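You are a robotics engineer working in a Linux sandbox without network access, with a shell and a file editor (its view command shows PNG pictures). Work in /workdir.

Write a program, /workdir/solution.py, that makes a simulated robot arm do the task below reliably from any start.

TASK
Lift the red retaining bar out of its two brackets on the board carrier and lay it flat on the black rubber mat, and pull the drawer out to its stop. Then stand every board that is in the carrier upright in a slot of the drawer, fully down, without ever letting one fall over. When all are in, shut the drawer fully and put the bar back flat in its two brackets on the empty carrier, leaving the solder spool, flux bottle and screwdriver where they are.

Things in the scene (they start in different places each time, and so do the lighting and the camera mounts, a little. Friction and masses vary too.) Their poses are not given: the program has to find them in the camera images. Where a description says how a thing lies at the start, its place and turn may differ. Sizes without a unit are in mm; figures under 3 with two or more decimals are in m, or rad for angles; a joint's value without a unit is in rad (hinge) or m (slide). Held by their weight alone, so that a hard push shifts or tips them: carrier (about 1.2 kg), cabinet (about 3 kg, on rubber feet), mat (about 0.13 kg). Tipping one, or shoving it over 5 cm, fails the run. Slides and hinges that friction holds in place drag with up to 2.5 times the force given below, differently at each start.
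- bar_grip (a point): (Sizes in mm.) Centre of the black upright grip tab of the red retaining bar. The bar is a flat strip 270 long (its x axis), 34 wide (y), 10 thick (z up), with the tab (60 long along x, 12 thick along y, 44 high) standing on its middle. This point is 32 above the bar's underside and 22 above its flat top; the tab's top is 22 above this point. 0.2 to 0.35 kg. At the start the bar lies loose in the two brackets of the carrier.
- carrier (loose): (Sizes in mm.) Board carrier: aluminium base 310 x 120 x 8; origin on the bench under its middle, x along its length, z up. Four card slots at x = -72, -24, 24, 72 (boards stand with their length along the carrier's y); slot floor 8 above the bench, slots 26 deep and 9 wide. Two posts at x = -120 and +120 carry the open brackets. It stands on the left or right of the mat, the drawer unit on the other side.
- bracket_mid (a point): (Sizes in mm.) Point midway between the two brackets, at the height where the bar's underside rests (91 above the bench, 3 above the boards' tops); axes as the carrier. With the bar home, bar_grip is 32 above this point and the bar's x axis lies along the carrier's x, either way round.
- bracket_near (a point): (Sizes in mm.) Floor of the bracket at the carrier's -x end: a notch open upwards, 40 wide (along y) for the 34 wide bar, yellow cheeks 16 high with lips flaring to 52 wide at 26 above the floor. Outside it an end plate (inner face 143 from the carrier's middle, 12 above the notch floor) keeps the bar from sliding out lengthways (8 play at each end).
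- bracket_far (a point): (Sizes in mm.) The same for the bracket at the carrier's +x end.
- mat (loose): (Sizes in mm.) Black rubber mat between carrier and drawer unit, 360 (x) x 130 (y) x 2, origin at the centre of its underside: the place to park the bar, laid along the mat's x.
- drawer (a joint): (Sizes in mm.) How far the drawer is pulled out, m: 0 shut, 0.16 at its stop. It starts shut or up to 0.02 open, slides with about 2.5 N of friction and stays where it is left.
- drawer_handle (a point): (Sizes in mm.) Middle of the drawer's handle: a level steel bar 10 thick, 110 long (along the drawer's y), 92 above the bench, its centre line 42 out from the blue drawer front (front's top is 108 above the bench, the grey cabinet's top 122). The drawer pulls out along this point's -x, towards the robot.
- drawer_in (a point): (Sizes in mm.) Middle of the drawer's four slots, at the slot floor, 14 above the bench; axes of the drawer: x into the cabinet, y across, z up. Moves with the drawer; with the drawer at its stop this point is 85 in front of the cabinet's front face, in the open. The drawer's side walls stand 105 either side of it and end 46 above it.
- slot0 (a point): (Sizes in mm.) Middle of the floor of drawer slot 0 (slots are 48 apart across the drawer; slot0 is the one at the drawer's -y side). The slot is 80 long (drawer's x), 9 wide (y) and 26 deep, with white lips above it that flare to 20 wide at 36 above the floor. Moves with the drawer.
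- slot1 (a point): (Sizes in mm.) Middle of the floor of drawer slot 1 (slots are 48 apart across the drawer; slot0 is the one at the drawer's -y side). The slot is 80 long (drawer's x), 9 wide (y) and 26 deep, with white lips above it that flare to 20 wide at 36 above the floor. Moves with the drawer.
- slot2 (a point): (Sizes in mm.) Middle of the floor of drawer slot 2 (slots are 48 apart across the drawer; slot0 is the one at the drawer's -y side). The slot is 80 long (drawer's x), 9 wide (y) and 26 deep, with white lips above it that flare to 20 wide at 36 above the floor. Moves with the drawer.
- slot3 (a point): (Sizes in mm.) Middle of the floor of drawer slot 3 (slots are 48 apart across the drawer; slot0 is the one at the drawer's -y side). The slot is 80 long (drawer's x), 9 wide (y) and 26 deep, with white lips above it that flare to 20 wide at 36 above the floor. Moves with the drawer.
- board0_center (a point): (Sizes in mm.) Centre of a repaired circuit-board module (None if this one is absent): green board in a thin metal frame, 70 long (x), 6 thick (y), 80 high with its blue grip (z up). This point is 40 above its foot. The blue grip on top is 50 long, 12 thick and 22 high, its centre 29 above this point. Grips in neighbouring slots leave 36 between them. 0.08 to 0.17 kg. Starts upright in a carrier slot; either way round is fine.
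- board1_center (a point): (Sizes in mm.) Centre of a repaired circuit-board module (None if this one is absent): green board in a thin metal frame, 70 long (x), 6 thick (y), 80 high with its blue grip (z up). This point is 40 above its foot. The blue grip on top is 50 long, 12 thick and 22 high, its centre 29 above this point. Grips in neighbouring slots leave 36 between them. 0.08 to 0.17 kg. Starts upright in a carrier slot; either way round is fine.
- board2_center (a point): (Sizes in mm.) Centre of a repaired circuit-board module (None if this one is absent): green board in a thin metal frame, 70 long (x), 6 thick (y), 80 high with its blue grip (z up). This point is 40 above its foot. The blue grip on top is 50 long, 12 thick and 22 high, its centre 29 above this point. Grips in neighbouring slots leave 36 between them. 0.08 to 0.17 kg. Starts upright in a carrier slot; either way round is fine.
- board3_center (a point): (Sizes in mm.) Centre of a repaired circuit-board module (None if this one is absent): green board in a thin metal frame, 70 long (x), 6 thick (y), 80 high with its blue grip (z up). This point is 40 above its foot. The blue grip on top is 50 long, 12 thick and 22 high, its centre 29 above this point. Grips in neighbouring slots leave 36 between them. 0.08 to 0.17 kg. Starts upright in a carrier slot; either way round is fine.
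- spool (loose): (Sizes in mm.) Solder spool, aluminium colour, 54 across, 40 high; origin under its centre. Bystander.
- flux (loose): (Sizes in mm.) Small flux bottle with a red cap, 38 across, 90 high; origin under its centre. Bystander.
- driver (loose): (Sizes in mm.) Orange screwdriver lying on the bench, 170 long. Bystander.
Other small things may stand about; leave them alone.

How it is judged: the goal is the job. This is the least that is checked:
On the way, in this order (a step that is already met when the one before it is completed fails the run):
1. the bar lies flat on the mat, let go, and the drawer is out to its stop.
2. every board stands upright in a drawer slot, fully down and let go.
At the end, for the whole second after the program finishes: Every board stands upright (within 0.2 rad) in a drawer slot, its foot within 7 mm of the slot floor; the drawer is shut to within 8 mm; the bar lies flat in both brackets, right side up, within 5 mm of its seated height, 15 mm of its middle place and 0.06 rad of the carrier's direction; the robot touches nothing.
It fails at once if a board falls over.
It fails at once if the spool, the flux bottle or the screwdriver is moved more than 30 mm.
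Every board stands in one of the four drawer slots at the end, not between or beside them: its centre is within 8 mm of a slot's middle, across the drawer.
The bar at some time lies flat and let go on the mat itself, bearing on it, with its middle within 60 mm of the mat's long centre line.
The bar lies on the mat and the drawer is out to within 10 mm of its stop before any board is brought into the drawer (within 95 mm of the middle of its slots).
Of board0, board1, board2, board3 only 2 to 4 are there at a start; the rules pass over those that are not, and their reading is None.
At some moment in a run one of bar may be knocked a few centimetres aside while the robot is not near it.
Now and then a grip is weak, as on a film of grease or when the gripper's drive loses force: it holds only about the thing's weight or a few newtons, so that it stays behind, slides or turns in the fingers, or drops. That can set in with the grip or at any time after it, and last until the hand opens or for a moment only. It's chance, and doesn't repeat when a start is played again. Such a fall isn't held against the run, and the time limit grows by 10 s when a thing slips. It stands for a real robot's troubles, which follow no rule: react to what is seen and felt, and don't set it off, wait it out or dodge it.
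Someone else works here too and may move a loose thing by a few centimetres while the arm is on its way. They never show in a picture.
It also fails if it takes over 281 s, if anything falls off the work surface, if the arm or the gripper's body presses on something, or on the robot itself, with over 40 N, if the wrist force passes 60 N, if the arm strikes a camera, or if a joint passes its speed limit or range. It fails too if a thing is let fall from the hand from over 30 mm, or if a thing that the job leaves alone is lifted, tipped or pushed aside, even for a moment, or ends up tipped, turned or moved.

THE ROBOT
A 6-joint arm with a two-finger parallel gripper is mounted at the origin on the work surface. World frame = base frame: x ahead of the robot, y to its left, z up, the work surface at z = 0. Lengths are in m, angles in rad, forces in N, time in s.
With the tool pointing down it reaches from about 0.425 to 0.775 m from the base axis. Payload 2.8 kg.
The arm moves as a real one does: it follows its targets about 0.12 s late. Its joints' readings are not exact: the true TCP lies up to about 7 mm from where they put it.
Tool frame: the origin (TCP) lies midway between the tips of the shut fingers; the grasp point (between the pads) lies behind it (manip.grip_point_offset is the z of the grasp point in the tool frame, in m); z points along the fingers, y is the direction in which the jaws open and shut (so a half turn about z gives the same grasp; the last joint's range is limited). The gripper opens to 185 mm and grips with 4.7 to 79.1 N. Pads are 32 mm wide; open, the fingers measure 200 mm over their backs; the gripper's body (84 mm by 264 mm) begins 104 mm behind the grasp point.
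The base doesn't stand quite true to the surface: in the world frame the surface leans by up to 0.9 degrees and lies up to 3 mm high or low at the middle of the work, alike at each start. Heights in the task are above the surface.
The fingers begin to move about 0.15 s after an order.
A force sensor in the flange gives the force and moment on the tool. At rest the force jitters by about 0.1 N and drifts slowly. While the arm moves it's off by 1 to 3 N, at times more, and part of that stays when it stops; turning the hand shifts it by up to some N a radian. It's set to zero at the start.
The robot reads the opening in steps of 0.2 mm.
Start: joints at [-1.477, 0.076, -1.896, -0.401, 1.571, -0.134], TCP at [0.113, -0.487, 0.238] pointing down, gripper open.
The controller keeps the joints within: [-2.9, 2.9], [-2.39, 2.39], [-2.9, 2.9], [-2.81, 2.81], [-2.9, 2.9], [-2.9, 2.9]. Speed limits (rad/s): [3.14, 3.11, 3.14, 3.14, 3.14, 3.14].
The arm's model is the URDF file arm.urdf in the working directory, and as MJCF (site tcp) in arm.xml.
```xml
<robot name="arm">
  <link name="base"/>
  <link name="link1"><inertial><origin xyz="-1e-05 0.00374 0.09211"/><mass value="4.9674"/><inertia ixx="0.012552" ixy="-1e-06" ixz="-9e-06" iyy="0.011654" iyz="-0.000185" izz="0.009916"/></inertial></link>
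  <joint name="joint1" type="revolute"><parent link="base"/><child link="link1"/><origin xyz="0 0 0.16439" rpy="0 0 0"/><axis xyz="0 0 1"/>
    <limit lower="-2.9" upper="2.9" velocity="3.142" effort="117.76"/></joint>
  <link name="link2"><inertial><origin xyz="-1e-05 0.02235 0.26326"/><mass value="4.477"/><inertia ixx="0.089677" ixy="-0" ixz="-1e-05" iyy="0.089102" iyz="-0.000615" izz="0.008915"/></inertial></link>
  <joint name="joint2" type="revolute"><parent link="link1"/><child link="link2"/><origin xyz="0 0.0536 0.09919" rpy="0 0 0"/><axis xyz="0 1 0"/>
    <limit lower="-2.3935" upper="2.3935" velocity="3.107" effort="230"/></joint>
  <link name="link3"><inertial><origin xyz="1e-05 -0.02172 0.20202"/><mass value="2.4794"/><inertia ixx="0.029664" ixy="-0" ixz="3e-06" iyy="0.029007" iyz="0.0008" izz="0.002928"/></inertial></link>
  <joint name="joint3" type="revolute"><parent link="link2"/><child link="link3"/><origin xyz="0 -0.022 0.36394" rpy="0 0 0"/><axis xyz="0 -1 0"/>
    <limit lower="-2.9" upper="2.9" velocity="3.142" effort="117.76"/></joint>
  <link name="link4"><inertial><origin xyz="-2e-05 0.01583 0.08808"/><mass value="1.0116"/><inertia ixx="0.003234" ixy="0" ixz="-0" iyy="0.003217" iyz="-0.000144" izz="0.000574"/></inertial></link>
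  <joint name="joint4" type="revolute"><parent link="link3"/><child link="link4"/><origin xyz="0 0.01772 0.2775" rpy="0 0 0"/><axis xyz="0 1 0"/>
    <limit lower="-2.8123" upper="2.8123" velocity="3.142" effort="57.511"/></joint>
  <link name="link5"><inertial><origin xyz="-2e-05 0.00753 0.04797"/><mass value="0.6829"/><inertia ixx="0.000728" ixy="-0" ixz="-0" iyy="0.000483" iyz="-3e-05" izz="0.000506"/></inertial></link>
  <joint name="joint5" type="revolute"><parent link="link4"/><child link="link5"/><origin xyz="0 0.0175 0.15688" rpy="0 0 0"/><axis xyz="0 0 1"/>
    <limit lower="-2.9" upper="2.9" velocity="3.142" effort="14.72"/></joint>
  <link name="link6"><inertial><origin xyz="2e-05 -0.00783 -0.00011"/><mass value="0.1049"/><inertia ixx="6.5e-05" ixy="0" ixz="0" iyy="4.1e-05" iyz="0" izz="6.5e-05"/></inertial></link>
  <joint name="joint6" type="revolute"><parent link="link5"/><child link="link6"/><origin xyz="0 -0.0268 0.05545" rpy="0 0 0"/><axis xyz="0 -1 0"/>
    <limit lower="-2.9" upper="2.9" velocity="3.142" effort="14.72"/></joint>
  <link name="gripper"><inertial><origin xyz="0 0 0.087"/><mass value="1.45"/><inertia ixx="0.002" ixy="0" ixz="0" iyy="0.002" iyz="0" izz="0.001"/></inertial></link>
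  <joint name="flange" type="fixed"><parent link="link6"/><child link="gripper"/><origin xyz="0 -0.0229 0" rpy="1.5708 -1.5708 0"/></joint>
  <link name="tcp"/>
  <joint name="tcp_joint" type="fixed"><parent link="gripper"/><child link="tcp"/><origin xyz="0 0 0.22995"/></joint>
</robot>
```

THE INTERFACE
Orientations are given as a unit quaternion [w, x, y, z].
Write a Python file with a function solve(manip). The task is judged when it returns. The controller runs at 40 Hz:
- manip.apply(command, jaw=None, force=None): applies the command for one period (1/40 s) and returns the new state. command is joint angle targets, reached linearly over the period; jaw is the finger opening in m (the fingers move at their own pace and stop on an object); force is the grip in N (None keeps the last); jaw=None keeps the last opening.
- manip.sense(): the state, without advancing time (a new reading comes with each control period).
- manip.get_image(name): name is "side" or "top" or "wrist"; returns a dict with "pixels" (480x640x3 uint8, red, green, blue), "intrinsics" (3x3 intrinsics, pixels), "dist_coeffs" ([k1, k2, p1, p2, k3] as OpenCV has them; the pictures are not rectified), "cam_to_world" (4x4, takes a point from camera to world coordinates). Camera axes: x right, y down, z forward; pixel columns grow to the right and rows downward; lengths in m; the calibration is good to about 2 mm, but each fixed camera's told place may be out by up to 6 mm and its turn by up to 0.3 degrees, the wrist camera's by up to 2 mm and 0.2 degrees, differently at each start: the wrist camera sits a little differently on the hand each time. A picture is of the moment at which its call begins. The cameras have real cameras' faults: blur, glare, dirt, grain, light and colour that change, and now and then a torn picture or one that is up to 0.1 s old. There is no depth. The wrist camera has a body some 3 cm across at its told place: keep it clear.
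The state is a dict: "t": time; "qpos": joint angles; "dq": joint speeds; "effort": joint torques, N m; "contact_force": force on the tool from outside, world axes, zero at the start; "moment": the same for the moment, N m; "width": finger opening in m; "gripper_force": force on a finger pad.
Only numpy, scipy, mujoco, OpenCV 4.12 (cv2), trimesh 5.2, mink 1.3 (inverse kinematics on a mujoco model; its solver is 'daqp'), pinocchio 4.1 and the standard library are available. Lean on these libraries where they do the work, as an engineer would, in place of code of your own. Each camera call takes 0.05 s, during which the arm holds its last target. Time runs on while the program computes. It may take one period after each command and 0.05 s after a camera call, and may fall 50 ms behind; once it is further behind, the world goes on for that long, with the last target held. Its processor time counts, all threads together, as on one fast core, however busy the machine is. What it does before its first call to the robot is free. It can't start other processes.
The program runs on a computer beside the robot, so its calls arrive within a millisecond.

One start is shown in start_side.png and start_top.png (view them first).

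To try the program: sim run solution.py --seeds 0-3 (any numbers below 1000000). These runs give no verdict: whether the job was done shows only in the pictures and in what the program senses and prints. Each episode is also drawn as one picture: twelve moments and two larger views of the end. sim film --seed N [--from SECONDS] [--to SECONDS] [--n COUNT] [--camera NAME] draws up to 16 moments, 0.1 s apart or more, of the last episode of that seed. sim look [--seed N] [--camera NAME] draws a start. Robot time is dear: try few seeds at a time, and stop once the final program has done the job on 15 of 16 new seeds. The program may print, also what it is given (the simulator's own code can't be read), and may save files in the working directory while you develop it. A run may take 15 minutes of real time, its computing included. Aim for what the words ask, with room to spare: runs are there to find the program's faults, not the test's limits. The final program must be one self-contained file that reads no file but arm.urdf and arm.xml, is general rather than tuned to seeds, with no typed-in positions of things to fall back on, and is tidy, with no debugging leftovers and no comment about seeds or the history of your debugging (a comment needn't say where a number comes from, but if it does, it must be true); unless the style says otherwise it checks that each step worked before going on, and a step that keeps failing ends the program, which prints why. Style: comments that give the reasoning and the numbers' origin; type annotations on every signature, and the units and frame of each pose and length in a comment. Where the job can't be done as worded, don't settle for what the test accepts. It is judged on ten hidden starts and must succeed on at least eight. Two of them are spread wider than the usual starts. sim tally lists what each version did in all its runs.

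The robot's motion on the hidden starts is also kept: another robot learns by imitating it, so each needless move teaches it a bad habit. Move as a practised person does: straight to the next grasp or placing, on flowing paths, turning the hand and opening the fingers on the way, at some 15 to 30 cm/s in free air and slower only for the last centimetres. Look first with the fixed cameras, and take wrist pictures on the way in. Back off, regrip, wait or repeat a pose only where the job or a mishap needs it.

View /workdir/start_side.png

View /workdir/start_top.png

```bash
cd /workdir; ls -la; cat arm.xml; sim --help; sim run --help; sim look --help; sim film --help; nproc; python -V
```

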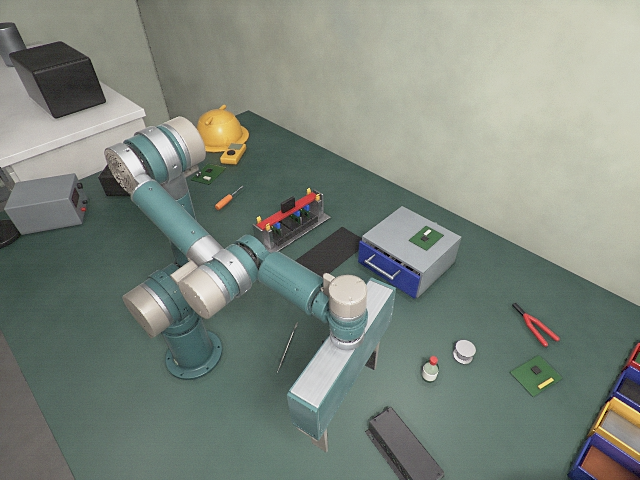

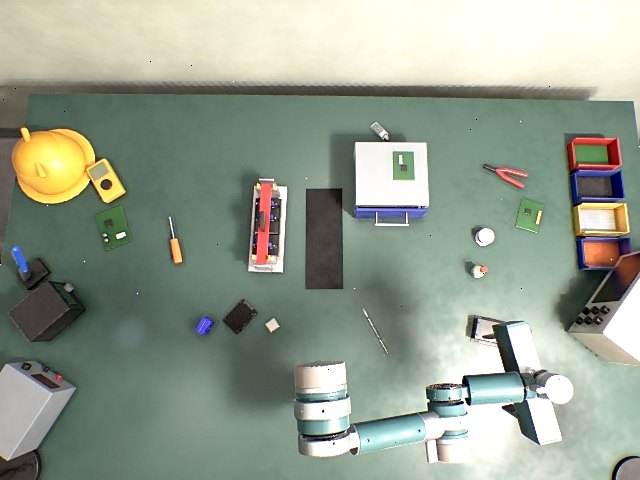

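```text
total 884
drwxr-xr-x  3 agent agent   4096 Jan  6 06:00 .
drwxr-xr-x 23 root  root    4096 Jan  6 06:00 ..
-rw-r--r--  1 agent agent   3038 Jan  1  1970 arm.urdf
-rw-r--r--  1 agent agent   2077 Jan  1  1970 arm.xml
drwxr-xr-x  2 agent agent   4096 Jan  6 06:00 pics
-rw-r--r--  1 agent agent 484327 Jan  1  1970 start_side.png
-rw-r--r--  1 agent agent 396343 Jan  1  1970 start_top.png
<mujoco model="arm">
  <compiler angle="radian" eulerseq="XYZ"/>
  <worldbody>
    <body name="link1" pos="0 0 0.16439" euler="0 0 0">
      <joint name="joint1" axis="0 0 1" range="-2.9 2.9" armature="2.72"/>
      <inertial pos="-1e-05 0.00374 0.09211" mass="4.9674" fullinertia="0.012552 0.011654 0.009916 -1e-06 -9e-06 -0.000185"/>
      <body name="link2" pos="0 0.0536 0.09919" euler="0 0 0">
        <joint name="joint2" axis="0 1 0" range="-2.3935 2.3935" armature="7.1"/>
        <inertial pos="-1e-05 0.02235 0.26326" mass="4.477" fullinertia="0.089677 0.089102 0.008915 -0 -1e-05 -0.000615"/>
        <body name="link3" pos="0 -0.022 0.36394" euler="0 0 0">
          <joint name="joint3" axis="0 -1 0" range="-2.9 2.9" armature="2.46"/>
          <inertial pos="1e-05 -0.02172 0.20202" mass="2.4794" fullinertia="0.029664 0.029007 0.002928 -0 3e-06 0.0008"/>
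          <body name="link4" pos="0 0.01772 0.2775" euler="0 0 0">
            <joint name="joint4" axis="0 1 0" range="-2.8123 2.8123" armature="0.282"/>
            <inertial pos="-2e-05 0.01583 0.08808" mass="1.0116" fullinertia="0.003234 0.003217 0.000574 0 -0 -0.000144"/>
            <body name="link5" pos="0 0.0175 0.15688" euler="0 0 0">
              <joint name="joint5" axis="0 0 1" range="-2.9 2.9" armature="0.105"/>
              <inertial pos="-2e-05 0.00753 0.04797" mass="0.6829" fullinertia="0.000728 0.000483 0.000506 -0 -0 -3e-05"/>
              <body name="link6" pos="0 -0.0268 0.05545" euler="0 0 0">
                <joint name="joint6" axis="0 -1 0" range="-2.9 2.9" armature="0.0966"/>
                <inertial pos="2e-05 -0.00783 -0.00011" mass="0.1049" fullinertia="6.5e-05 4.1e-05 6.5e-05 0 0 0"/>
                <body name="gripper" pos="0 -0.0229 0" euler="1.5708 -1.5708 0">
                  <inertial pos="0 0 0.087" mass="1.45" diaginertia="0.002 0.002 0.001"/>
                  <site name="tcp" pos="0 0 0.22995"/>
                </body>
              </body>
            </body>
          </body>
        </body>
      </body>
    </body>
  </worldbody>
</mujoco>usage: sim [-h] {run,look,film,tally} ...

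positional arguments:
  {run,look,film,tally}

options:
  -h, --help            show this help message and exit
usage: sim run [-h] [--seeds SEEDS] [--film] program

positional arguments:
  program

options:
  -h, --help     show this help message and exit
  --seeds SEEDS
  --film
usage: sim look [-h] [--seed SEED] [--camera CAMERA]

options:
  -h, --help       show this help message and exit
  --seed SEED
  --camera CAMERA
usage: sim film [-h] [--seed SEED] [--from START] [--to STOP] [--n N]
                [--camera CAMERA]

options:
  -h, --help       show this help message and exit
  --seed SEED
  --from START
  --to STOP
  --n N
  --camera CAMERA
4
Python 3.13.15
```

```bash
cd /workdir; mkdir -p dev data; cat > dev/probe0.py <<'E'
import numpy as np, pickle, time, os
def solve(manip):
    np.set_printoptions(precision=4, suppress=True)
    print([a for a in dir(manip) if not a.startswith('_')], manip.grip_point_offset)
    s=manip.sense(); print(s)
    d={}
    for n in ['top','side','wrist']:
        im=manip.get_image(n); d[n]=im
        print(n,{k:v for k,v in im.items() if k!='pixels'})
    d['s']=s
    print(os.getcwd())
    pickle.dump(d,open('data/p0.pkl','wb'))
E
sim run dev/probe0.py --seeds 0; for s in 1 2 3 4 5 6; do sim look --seed $s --camera top; done; ls pics data; sim tally
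```

```text
seed 0: ran (1.45 s)
  peaks (forces smoothed over 0.04 s; joint_speed as a share of its limit): {'wrist_N': 0.16, 'joint_speed': 0.0}
  printed:
    ['Unreachable', 'apply', 'get_image', 'grip_point_offset', 'sense'] -0.0115
    {'t': 0.0, 'qpos': array([-1.477 ,  0.0767, -1.8964, -0.4005,  1.5708, -0.134 ]), 'dq': array([ 0.0014, -0.001 , -0.0034, -0.0014, -0.0027, -0.0004]), 'effort': array([ -0.0834, -20.0671,  23.89  ,  -5.4399,  -0.0077,   0.0045]), 'contact_force': array([0., 0., 0.]), 'moment': array([-0.0001, -0.001 ,  0.0006]), 'gripper_force': 0.0, 'width': 0.18451800000000002}
    top {'intrinsics': array([[431.4   ,   0.    , 329.1467],
           [  0.    , 430.9333, 240.1   ],
           [  0.    ,   0.    ,   1.    ]]), 'dist_coeffs': array([-0.0546,  0.0641,  0.0003, -0.    , -0.0207]), 'cam_to_world': array([[-0.0073, -0.981 ,  0.1941,  0.2364],
           [-0.9999,  0.0092,  0.0088, -0.0455],
           [-0.0104, -0.194 , -0.9809,  1.4621],
           [ 0.    ,  0.    ,  0.    ,  1.    ]])}
    side {'intrinsics': array([[412.52,   0.  , 319.5 ],
           [  0.  , 412.52, 239.5 ],
           [  0.  ,   0.  ,   1.  ]]), 'dist_coeffs': array([-0.,  0.,  0.,  0.,  0.]), 'cam_to_world': array([[ 0.7224, -0.4692,  0.5079, -0.1806],
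           [-0.6915, -0.4882,  0.5324, -0.7529],
           [-0.0018, -0.7359, -0.6771,  1.0118],
           [ 0.    ,  0.    ,  0.    ,  1.    ]])}
    wrist {'intrinsics': array([[487.8667,   0.    , 320.4867],
           [  0.    , 487.8667, 243.3667],
           [  0.    ,   0.    ,   1.    ]]), 'dist_coeffs': array([0., 0., 0., 0., 0.]), 'cam_to_world': array([[-0.9741, -0.2214, -0.0464,  0.119 ],
           [-0.2262,  0.9531,  0.2009, -0.5548],
           [-0.0003,  0.2062, -0.9785,  0.4473],
           [ 0.    ,  0.    ,  0.    ,  1.    ]])}
    /workdir
1 run
picture: /workdir/pics/look_1.png
picture: /workdir/pics/look_2.png
picture: /workdir/pics/look_3.png
picture: /workdir/pics/look_4.png
picture: /workdir/pics/look_5.png
picture: /workdir/pics/look_6.png
data:
p0.pkl

pics:
look_1.png
look_2.png
look_3.png
look_4.png
look_5.png
look_6.png
version 1, dev/probe0.py: 1 runs, on seeds 0; peak wrist force 0 N, highest fall 0 mm, largest shift of a thing to be left alone 0 mm
The program as it stands hasn't run.
```

```bash
cd /workdir; cat > dev/mont.py <<'E'
import sys,cv2,numpy as np
def mont(ims,cols):
    h,w=ims[0].shape[:2]
    ims=[cv2.resize(i,(w,h)) for i in ims]
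    while len(ims)%cols: ims.append(np.zeros_like(ims[0]))
    return np.vstack([np.hstack(ims[i:i+cols]) for i in range(0,len(ims),cols)])
if __name__=='__main__':
    cv2.imwrite(sys.argv[1],mont([cv2.imread(f) for f in sys.argv[3:]],int(sys.argv[2])))
E
python dev/mont.py /tmp/m.png 3 pics/look_[1-6].png; python -c "
import cv2,pickle
print(cv2.imread('pics/look_1.png').shape)
d=pickle.load(open('data/p0.pkl','rb'))
cv2.imwrite('/tmp/w.png',d['wrist']['pixels'][...,::-1])
cv2.imwrite('/tmp/t.png',cv2.resize(d['top']['pixels'][120:310,220:460,::-1],None,fx=5,fy=5,interpolation=cv2.INTER_CUBIC))
cv2.imwrite('/tmp/s.png',cv2.resize(d['side']['pixels'][160:320,230:480,::-1],None,fx=5,fy=5,interpolation=cv2.INTER_CUBIC))
"
```

View /tmp/m.png

View /tmp/w.png

View /tmp/t.png

View /tmp/s.png

```text
(480, 640, 3)
```

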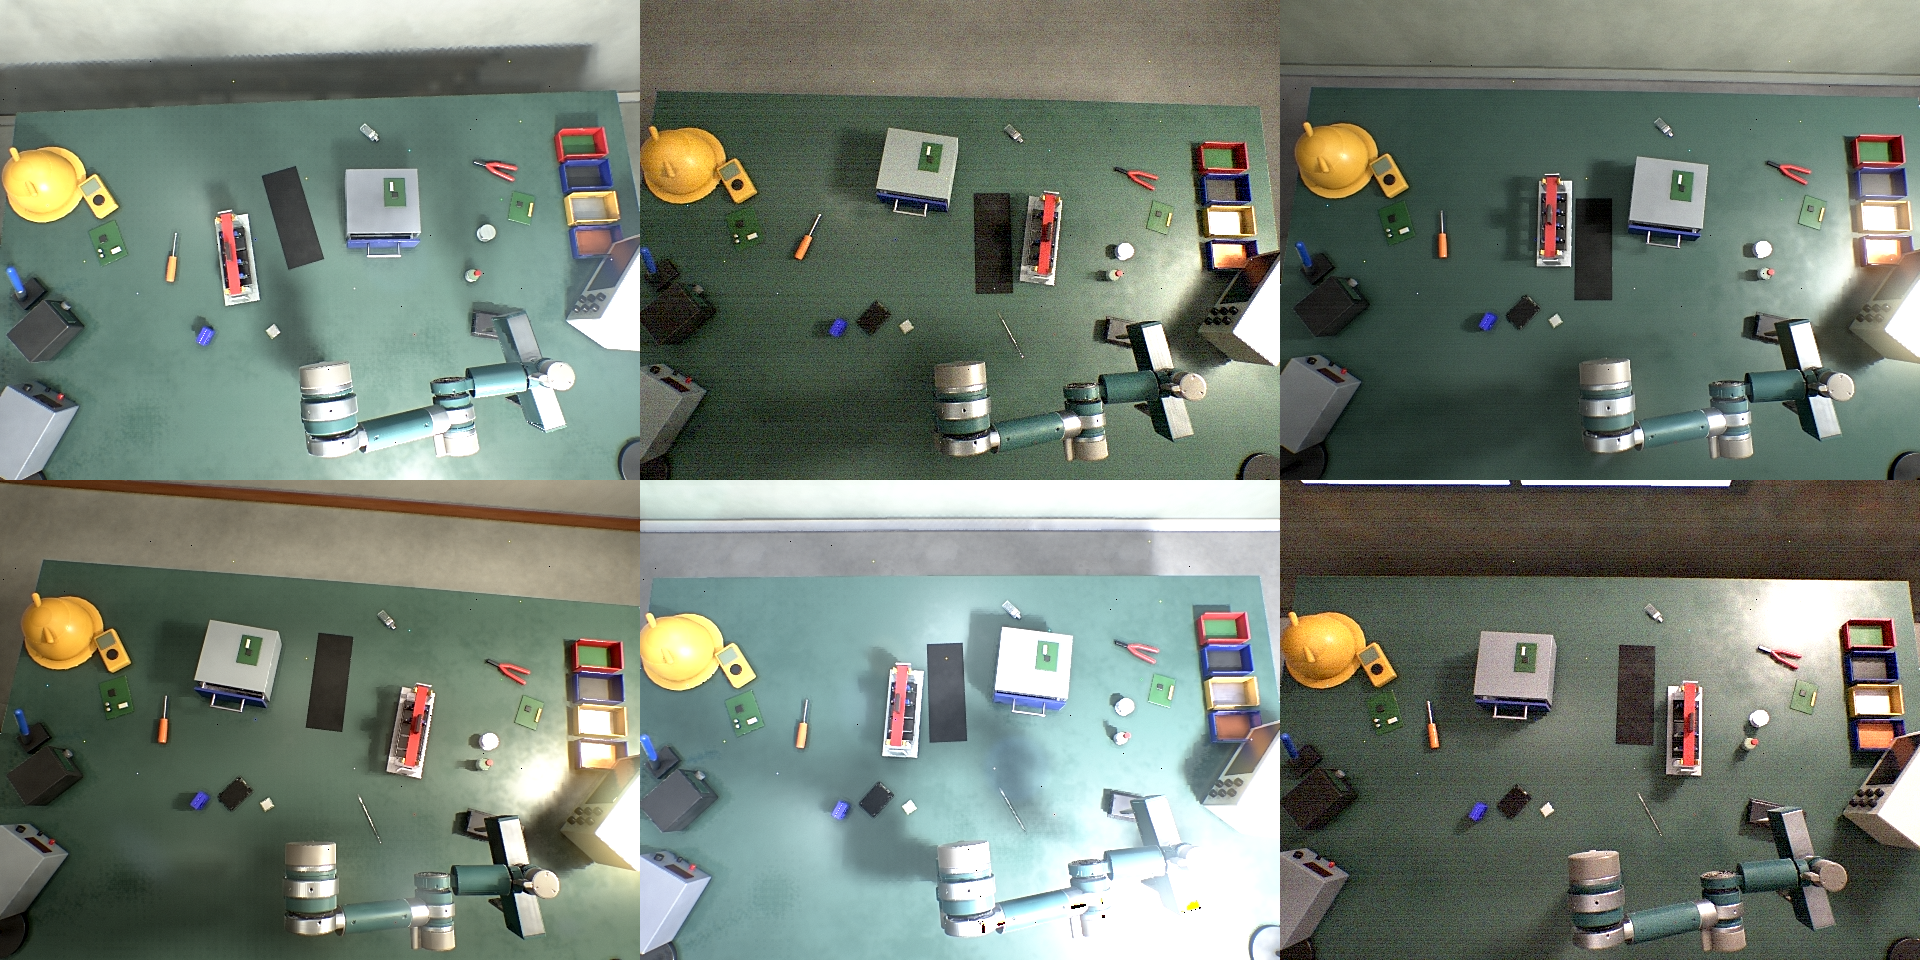

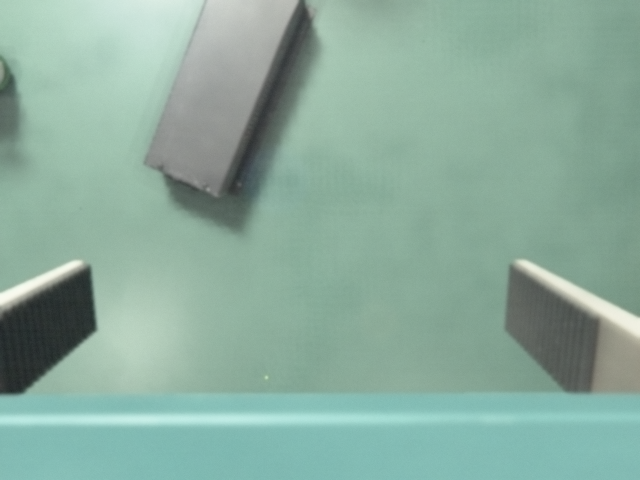

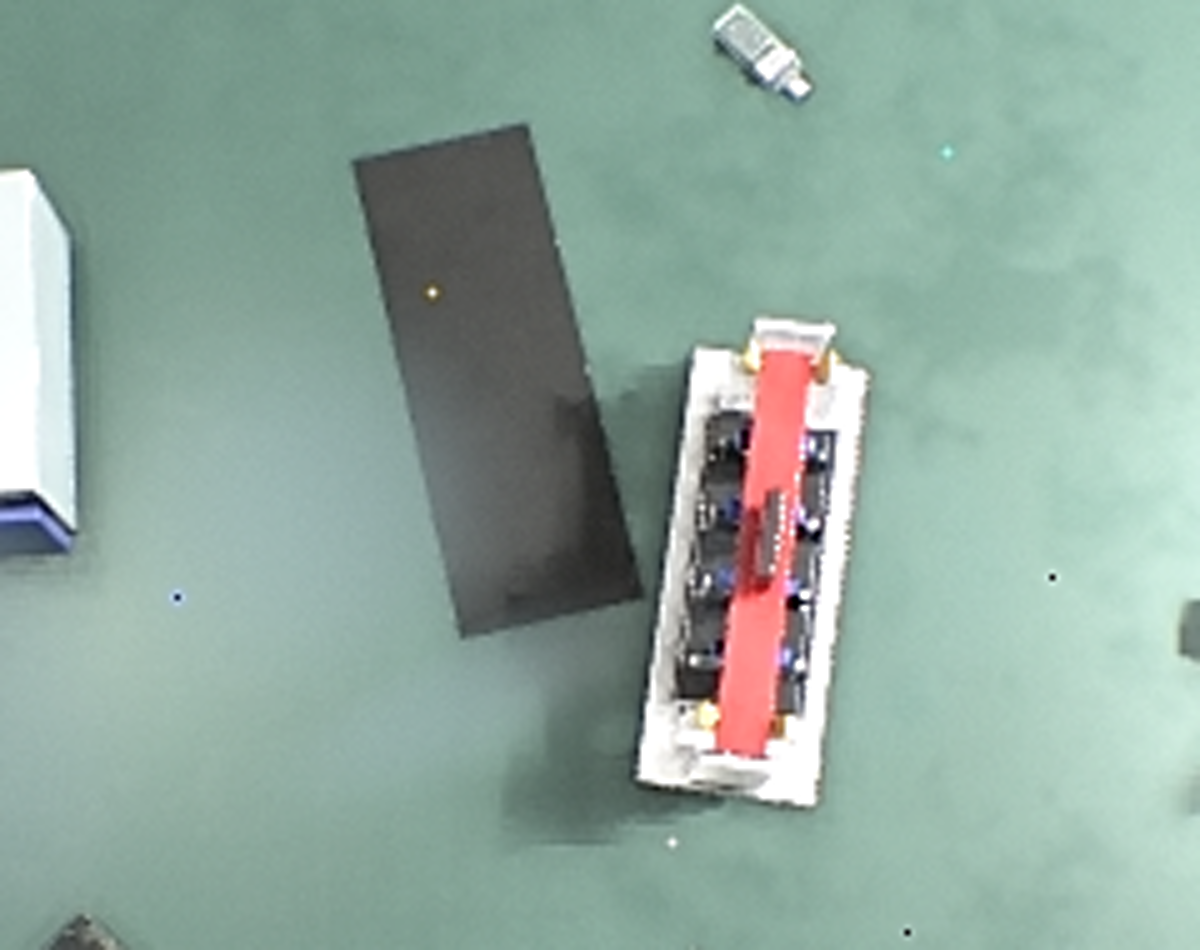

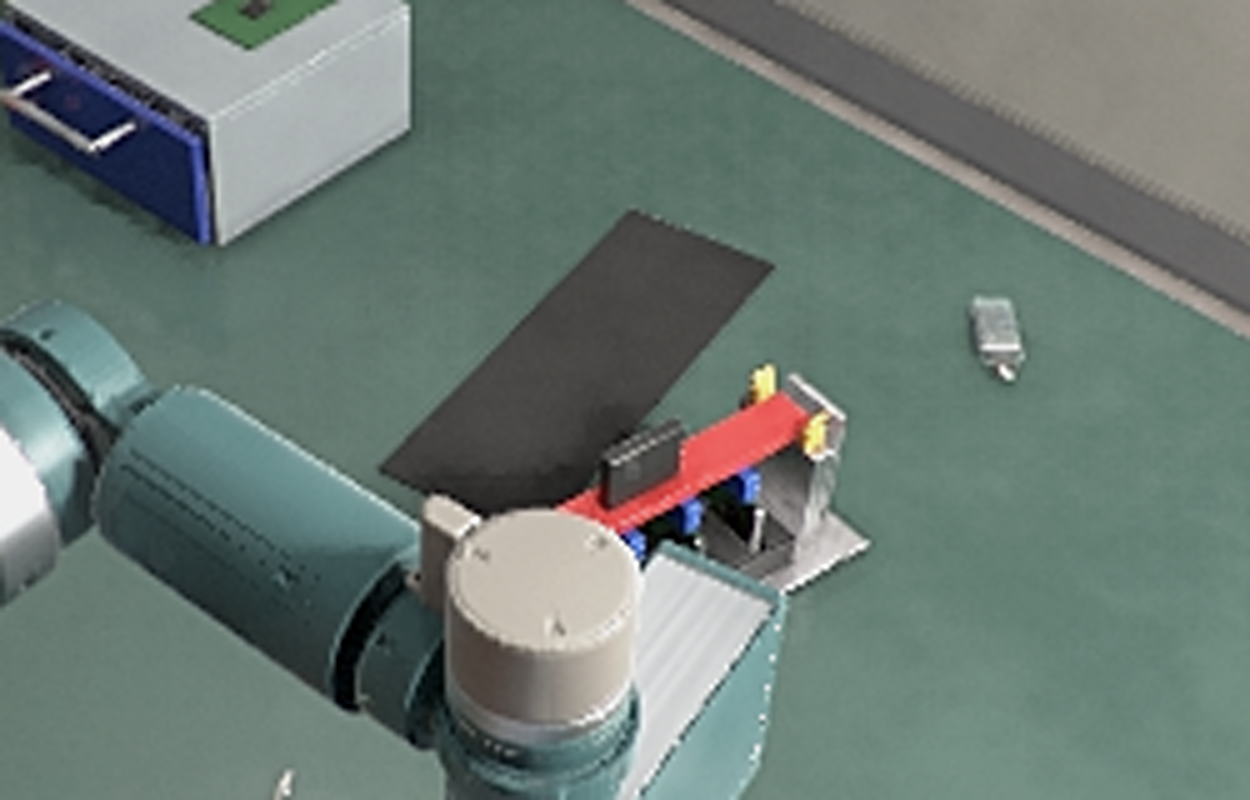

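```bash
cd /workdir; cat > dev/u.py <<'E'
import numpy as np, cv2, pickle, mujoco
np.set_printoptions(precision=4, suppress=True, linewidth=160)
m=mujoco.MjModel.from_xml_path('/workdir/arm.xml'); d_=mujoco.MjData(m)
def fk(q):
    d_.qpos[:]=q; mujoco.mj_kinematics(m,d_); T=np.eye(4); T[:3,:3]=d_.site_xmat[0].reshape(3,3); T[:3,3]=d_.site_xpos[0]; return T
def bp(im,uv,z):
    p=cv2.undistortPoints(np.array(uv,float).reshape(-1,1,2),im['intrinsics'],im['dist_coeffs']).reshape(-1,2)
    T=im['cam_to_world']; r=np.c_[p,np.ones(len(p))]@T[:3,:3].T
    return T[:3,3]+r*((z-T[2,3])/r[:,2:3])
E
cat > /tmp/a.py <<'E'
import sys; sys.path.insert(0,'dev')
from u import *
d=pickle.load(open('data/p0.pkl','rb'))
T=fk(d['s']['qpos']); print(T); print(np.linalg.inv(T)@d['wrist']['cam_to_world'])
cv2.imwrite('/tmp/t.png',cv2.resize(d['top']['pixels'][100:310,130:430,::-1],None,fx=4,fy=4,interpolation=cv2.INTER_CUBIC))
f=lambda p:[(220+(x+.5)/5-.5,120+(y+.5)/5-.5) for x,y in p]
print(bp(d['top'],f([(787,352),(742,755)]),.101))
print(bp(d['top'],f([(352,162),(527,124),(642,597),(462,638)]),.002))
E
python /tmp/a.py
```

View /tmp/t.png

```text
[[ 0.2258 -0.9742 -0.0002  0.1129]
 [-0.9742 -0.2258  0.0019 -0.4866]
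 [-0.0019 -0.0003 -1.      0.2377]
 [ 0.      0.      0.      1.    ]]
[[ 0.0004 -0.9789 -0.2044  0.0675]
 [ 1.      0.0004  0.0001  0.0094]
 [-0.     -0.2044  0.9789 -0.2097]
 [ 0.      0.      0.      1.    ]]
[[ 0.6726 -0.1921  0.101 ]
 [ 0.4059 -0.1558  0.101 ]]
[[ 0.8512  0.1065  0.002 ]
 [ 0.879  -0.02    0.002 ]
 [ 0.5286 -0.0975  0.002 ]
 [ 0.501   0.0268  0.002 ]]
```

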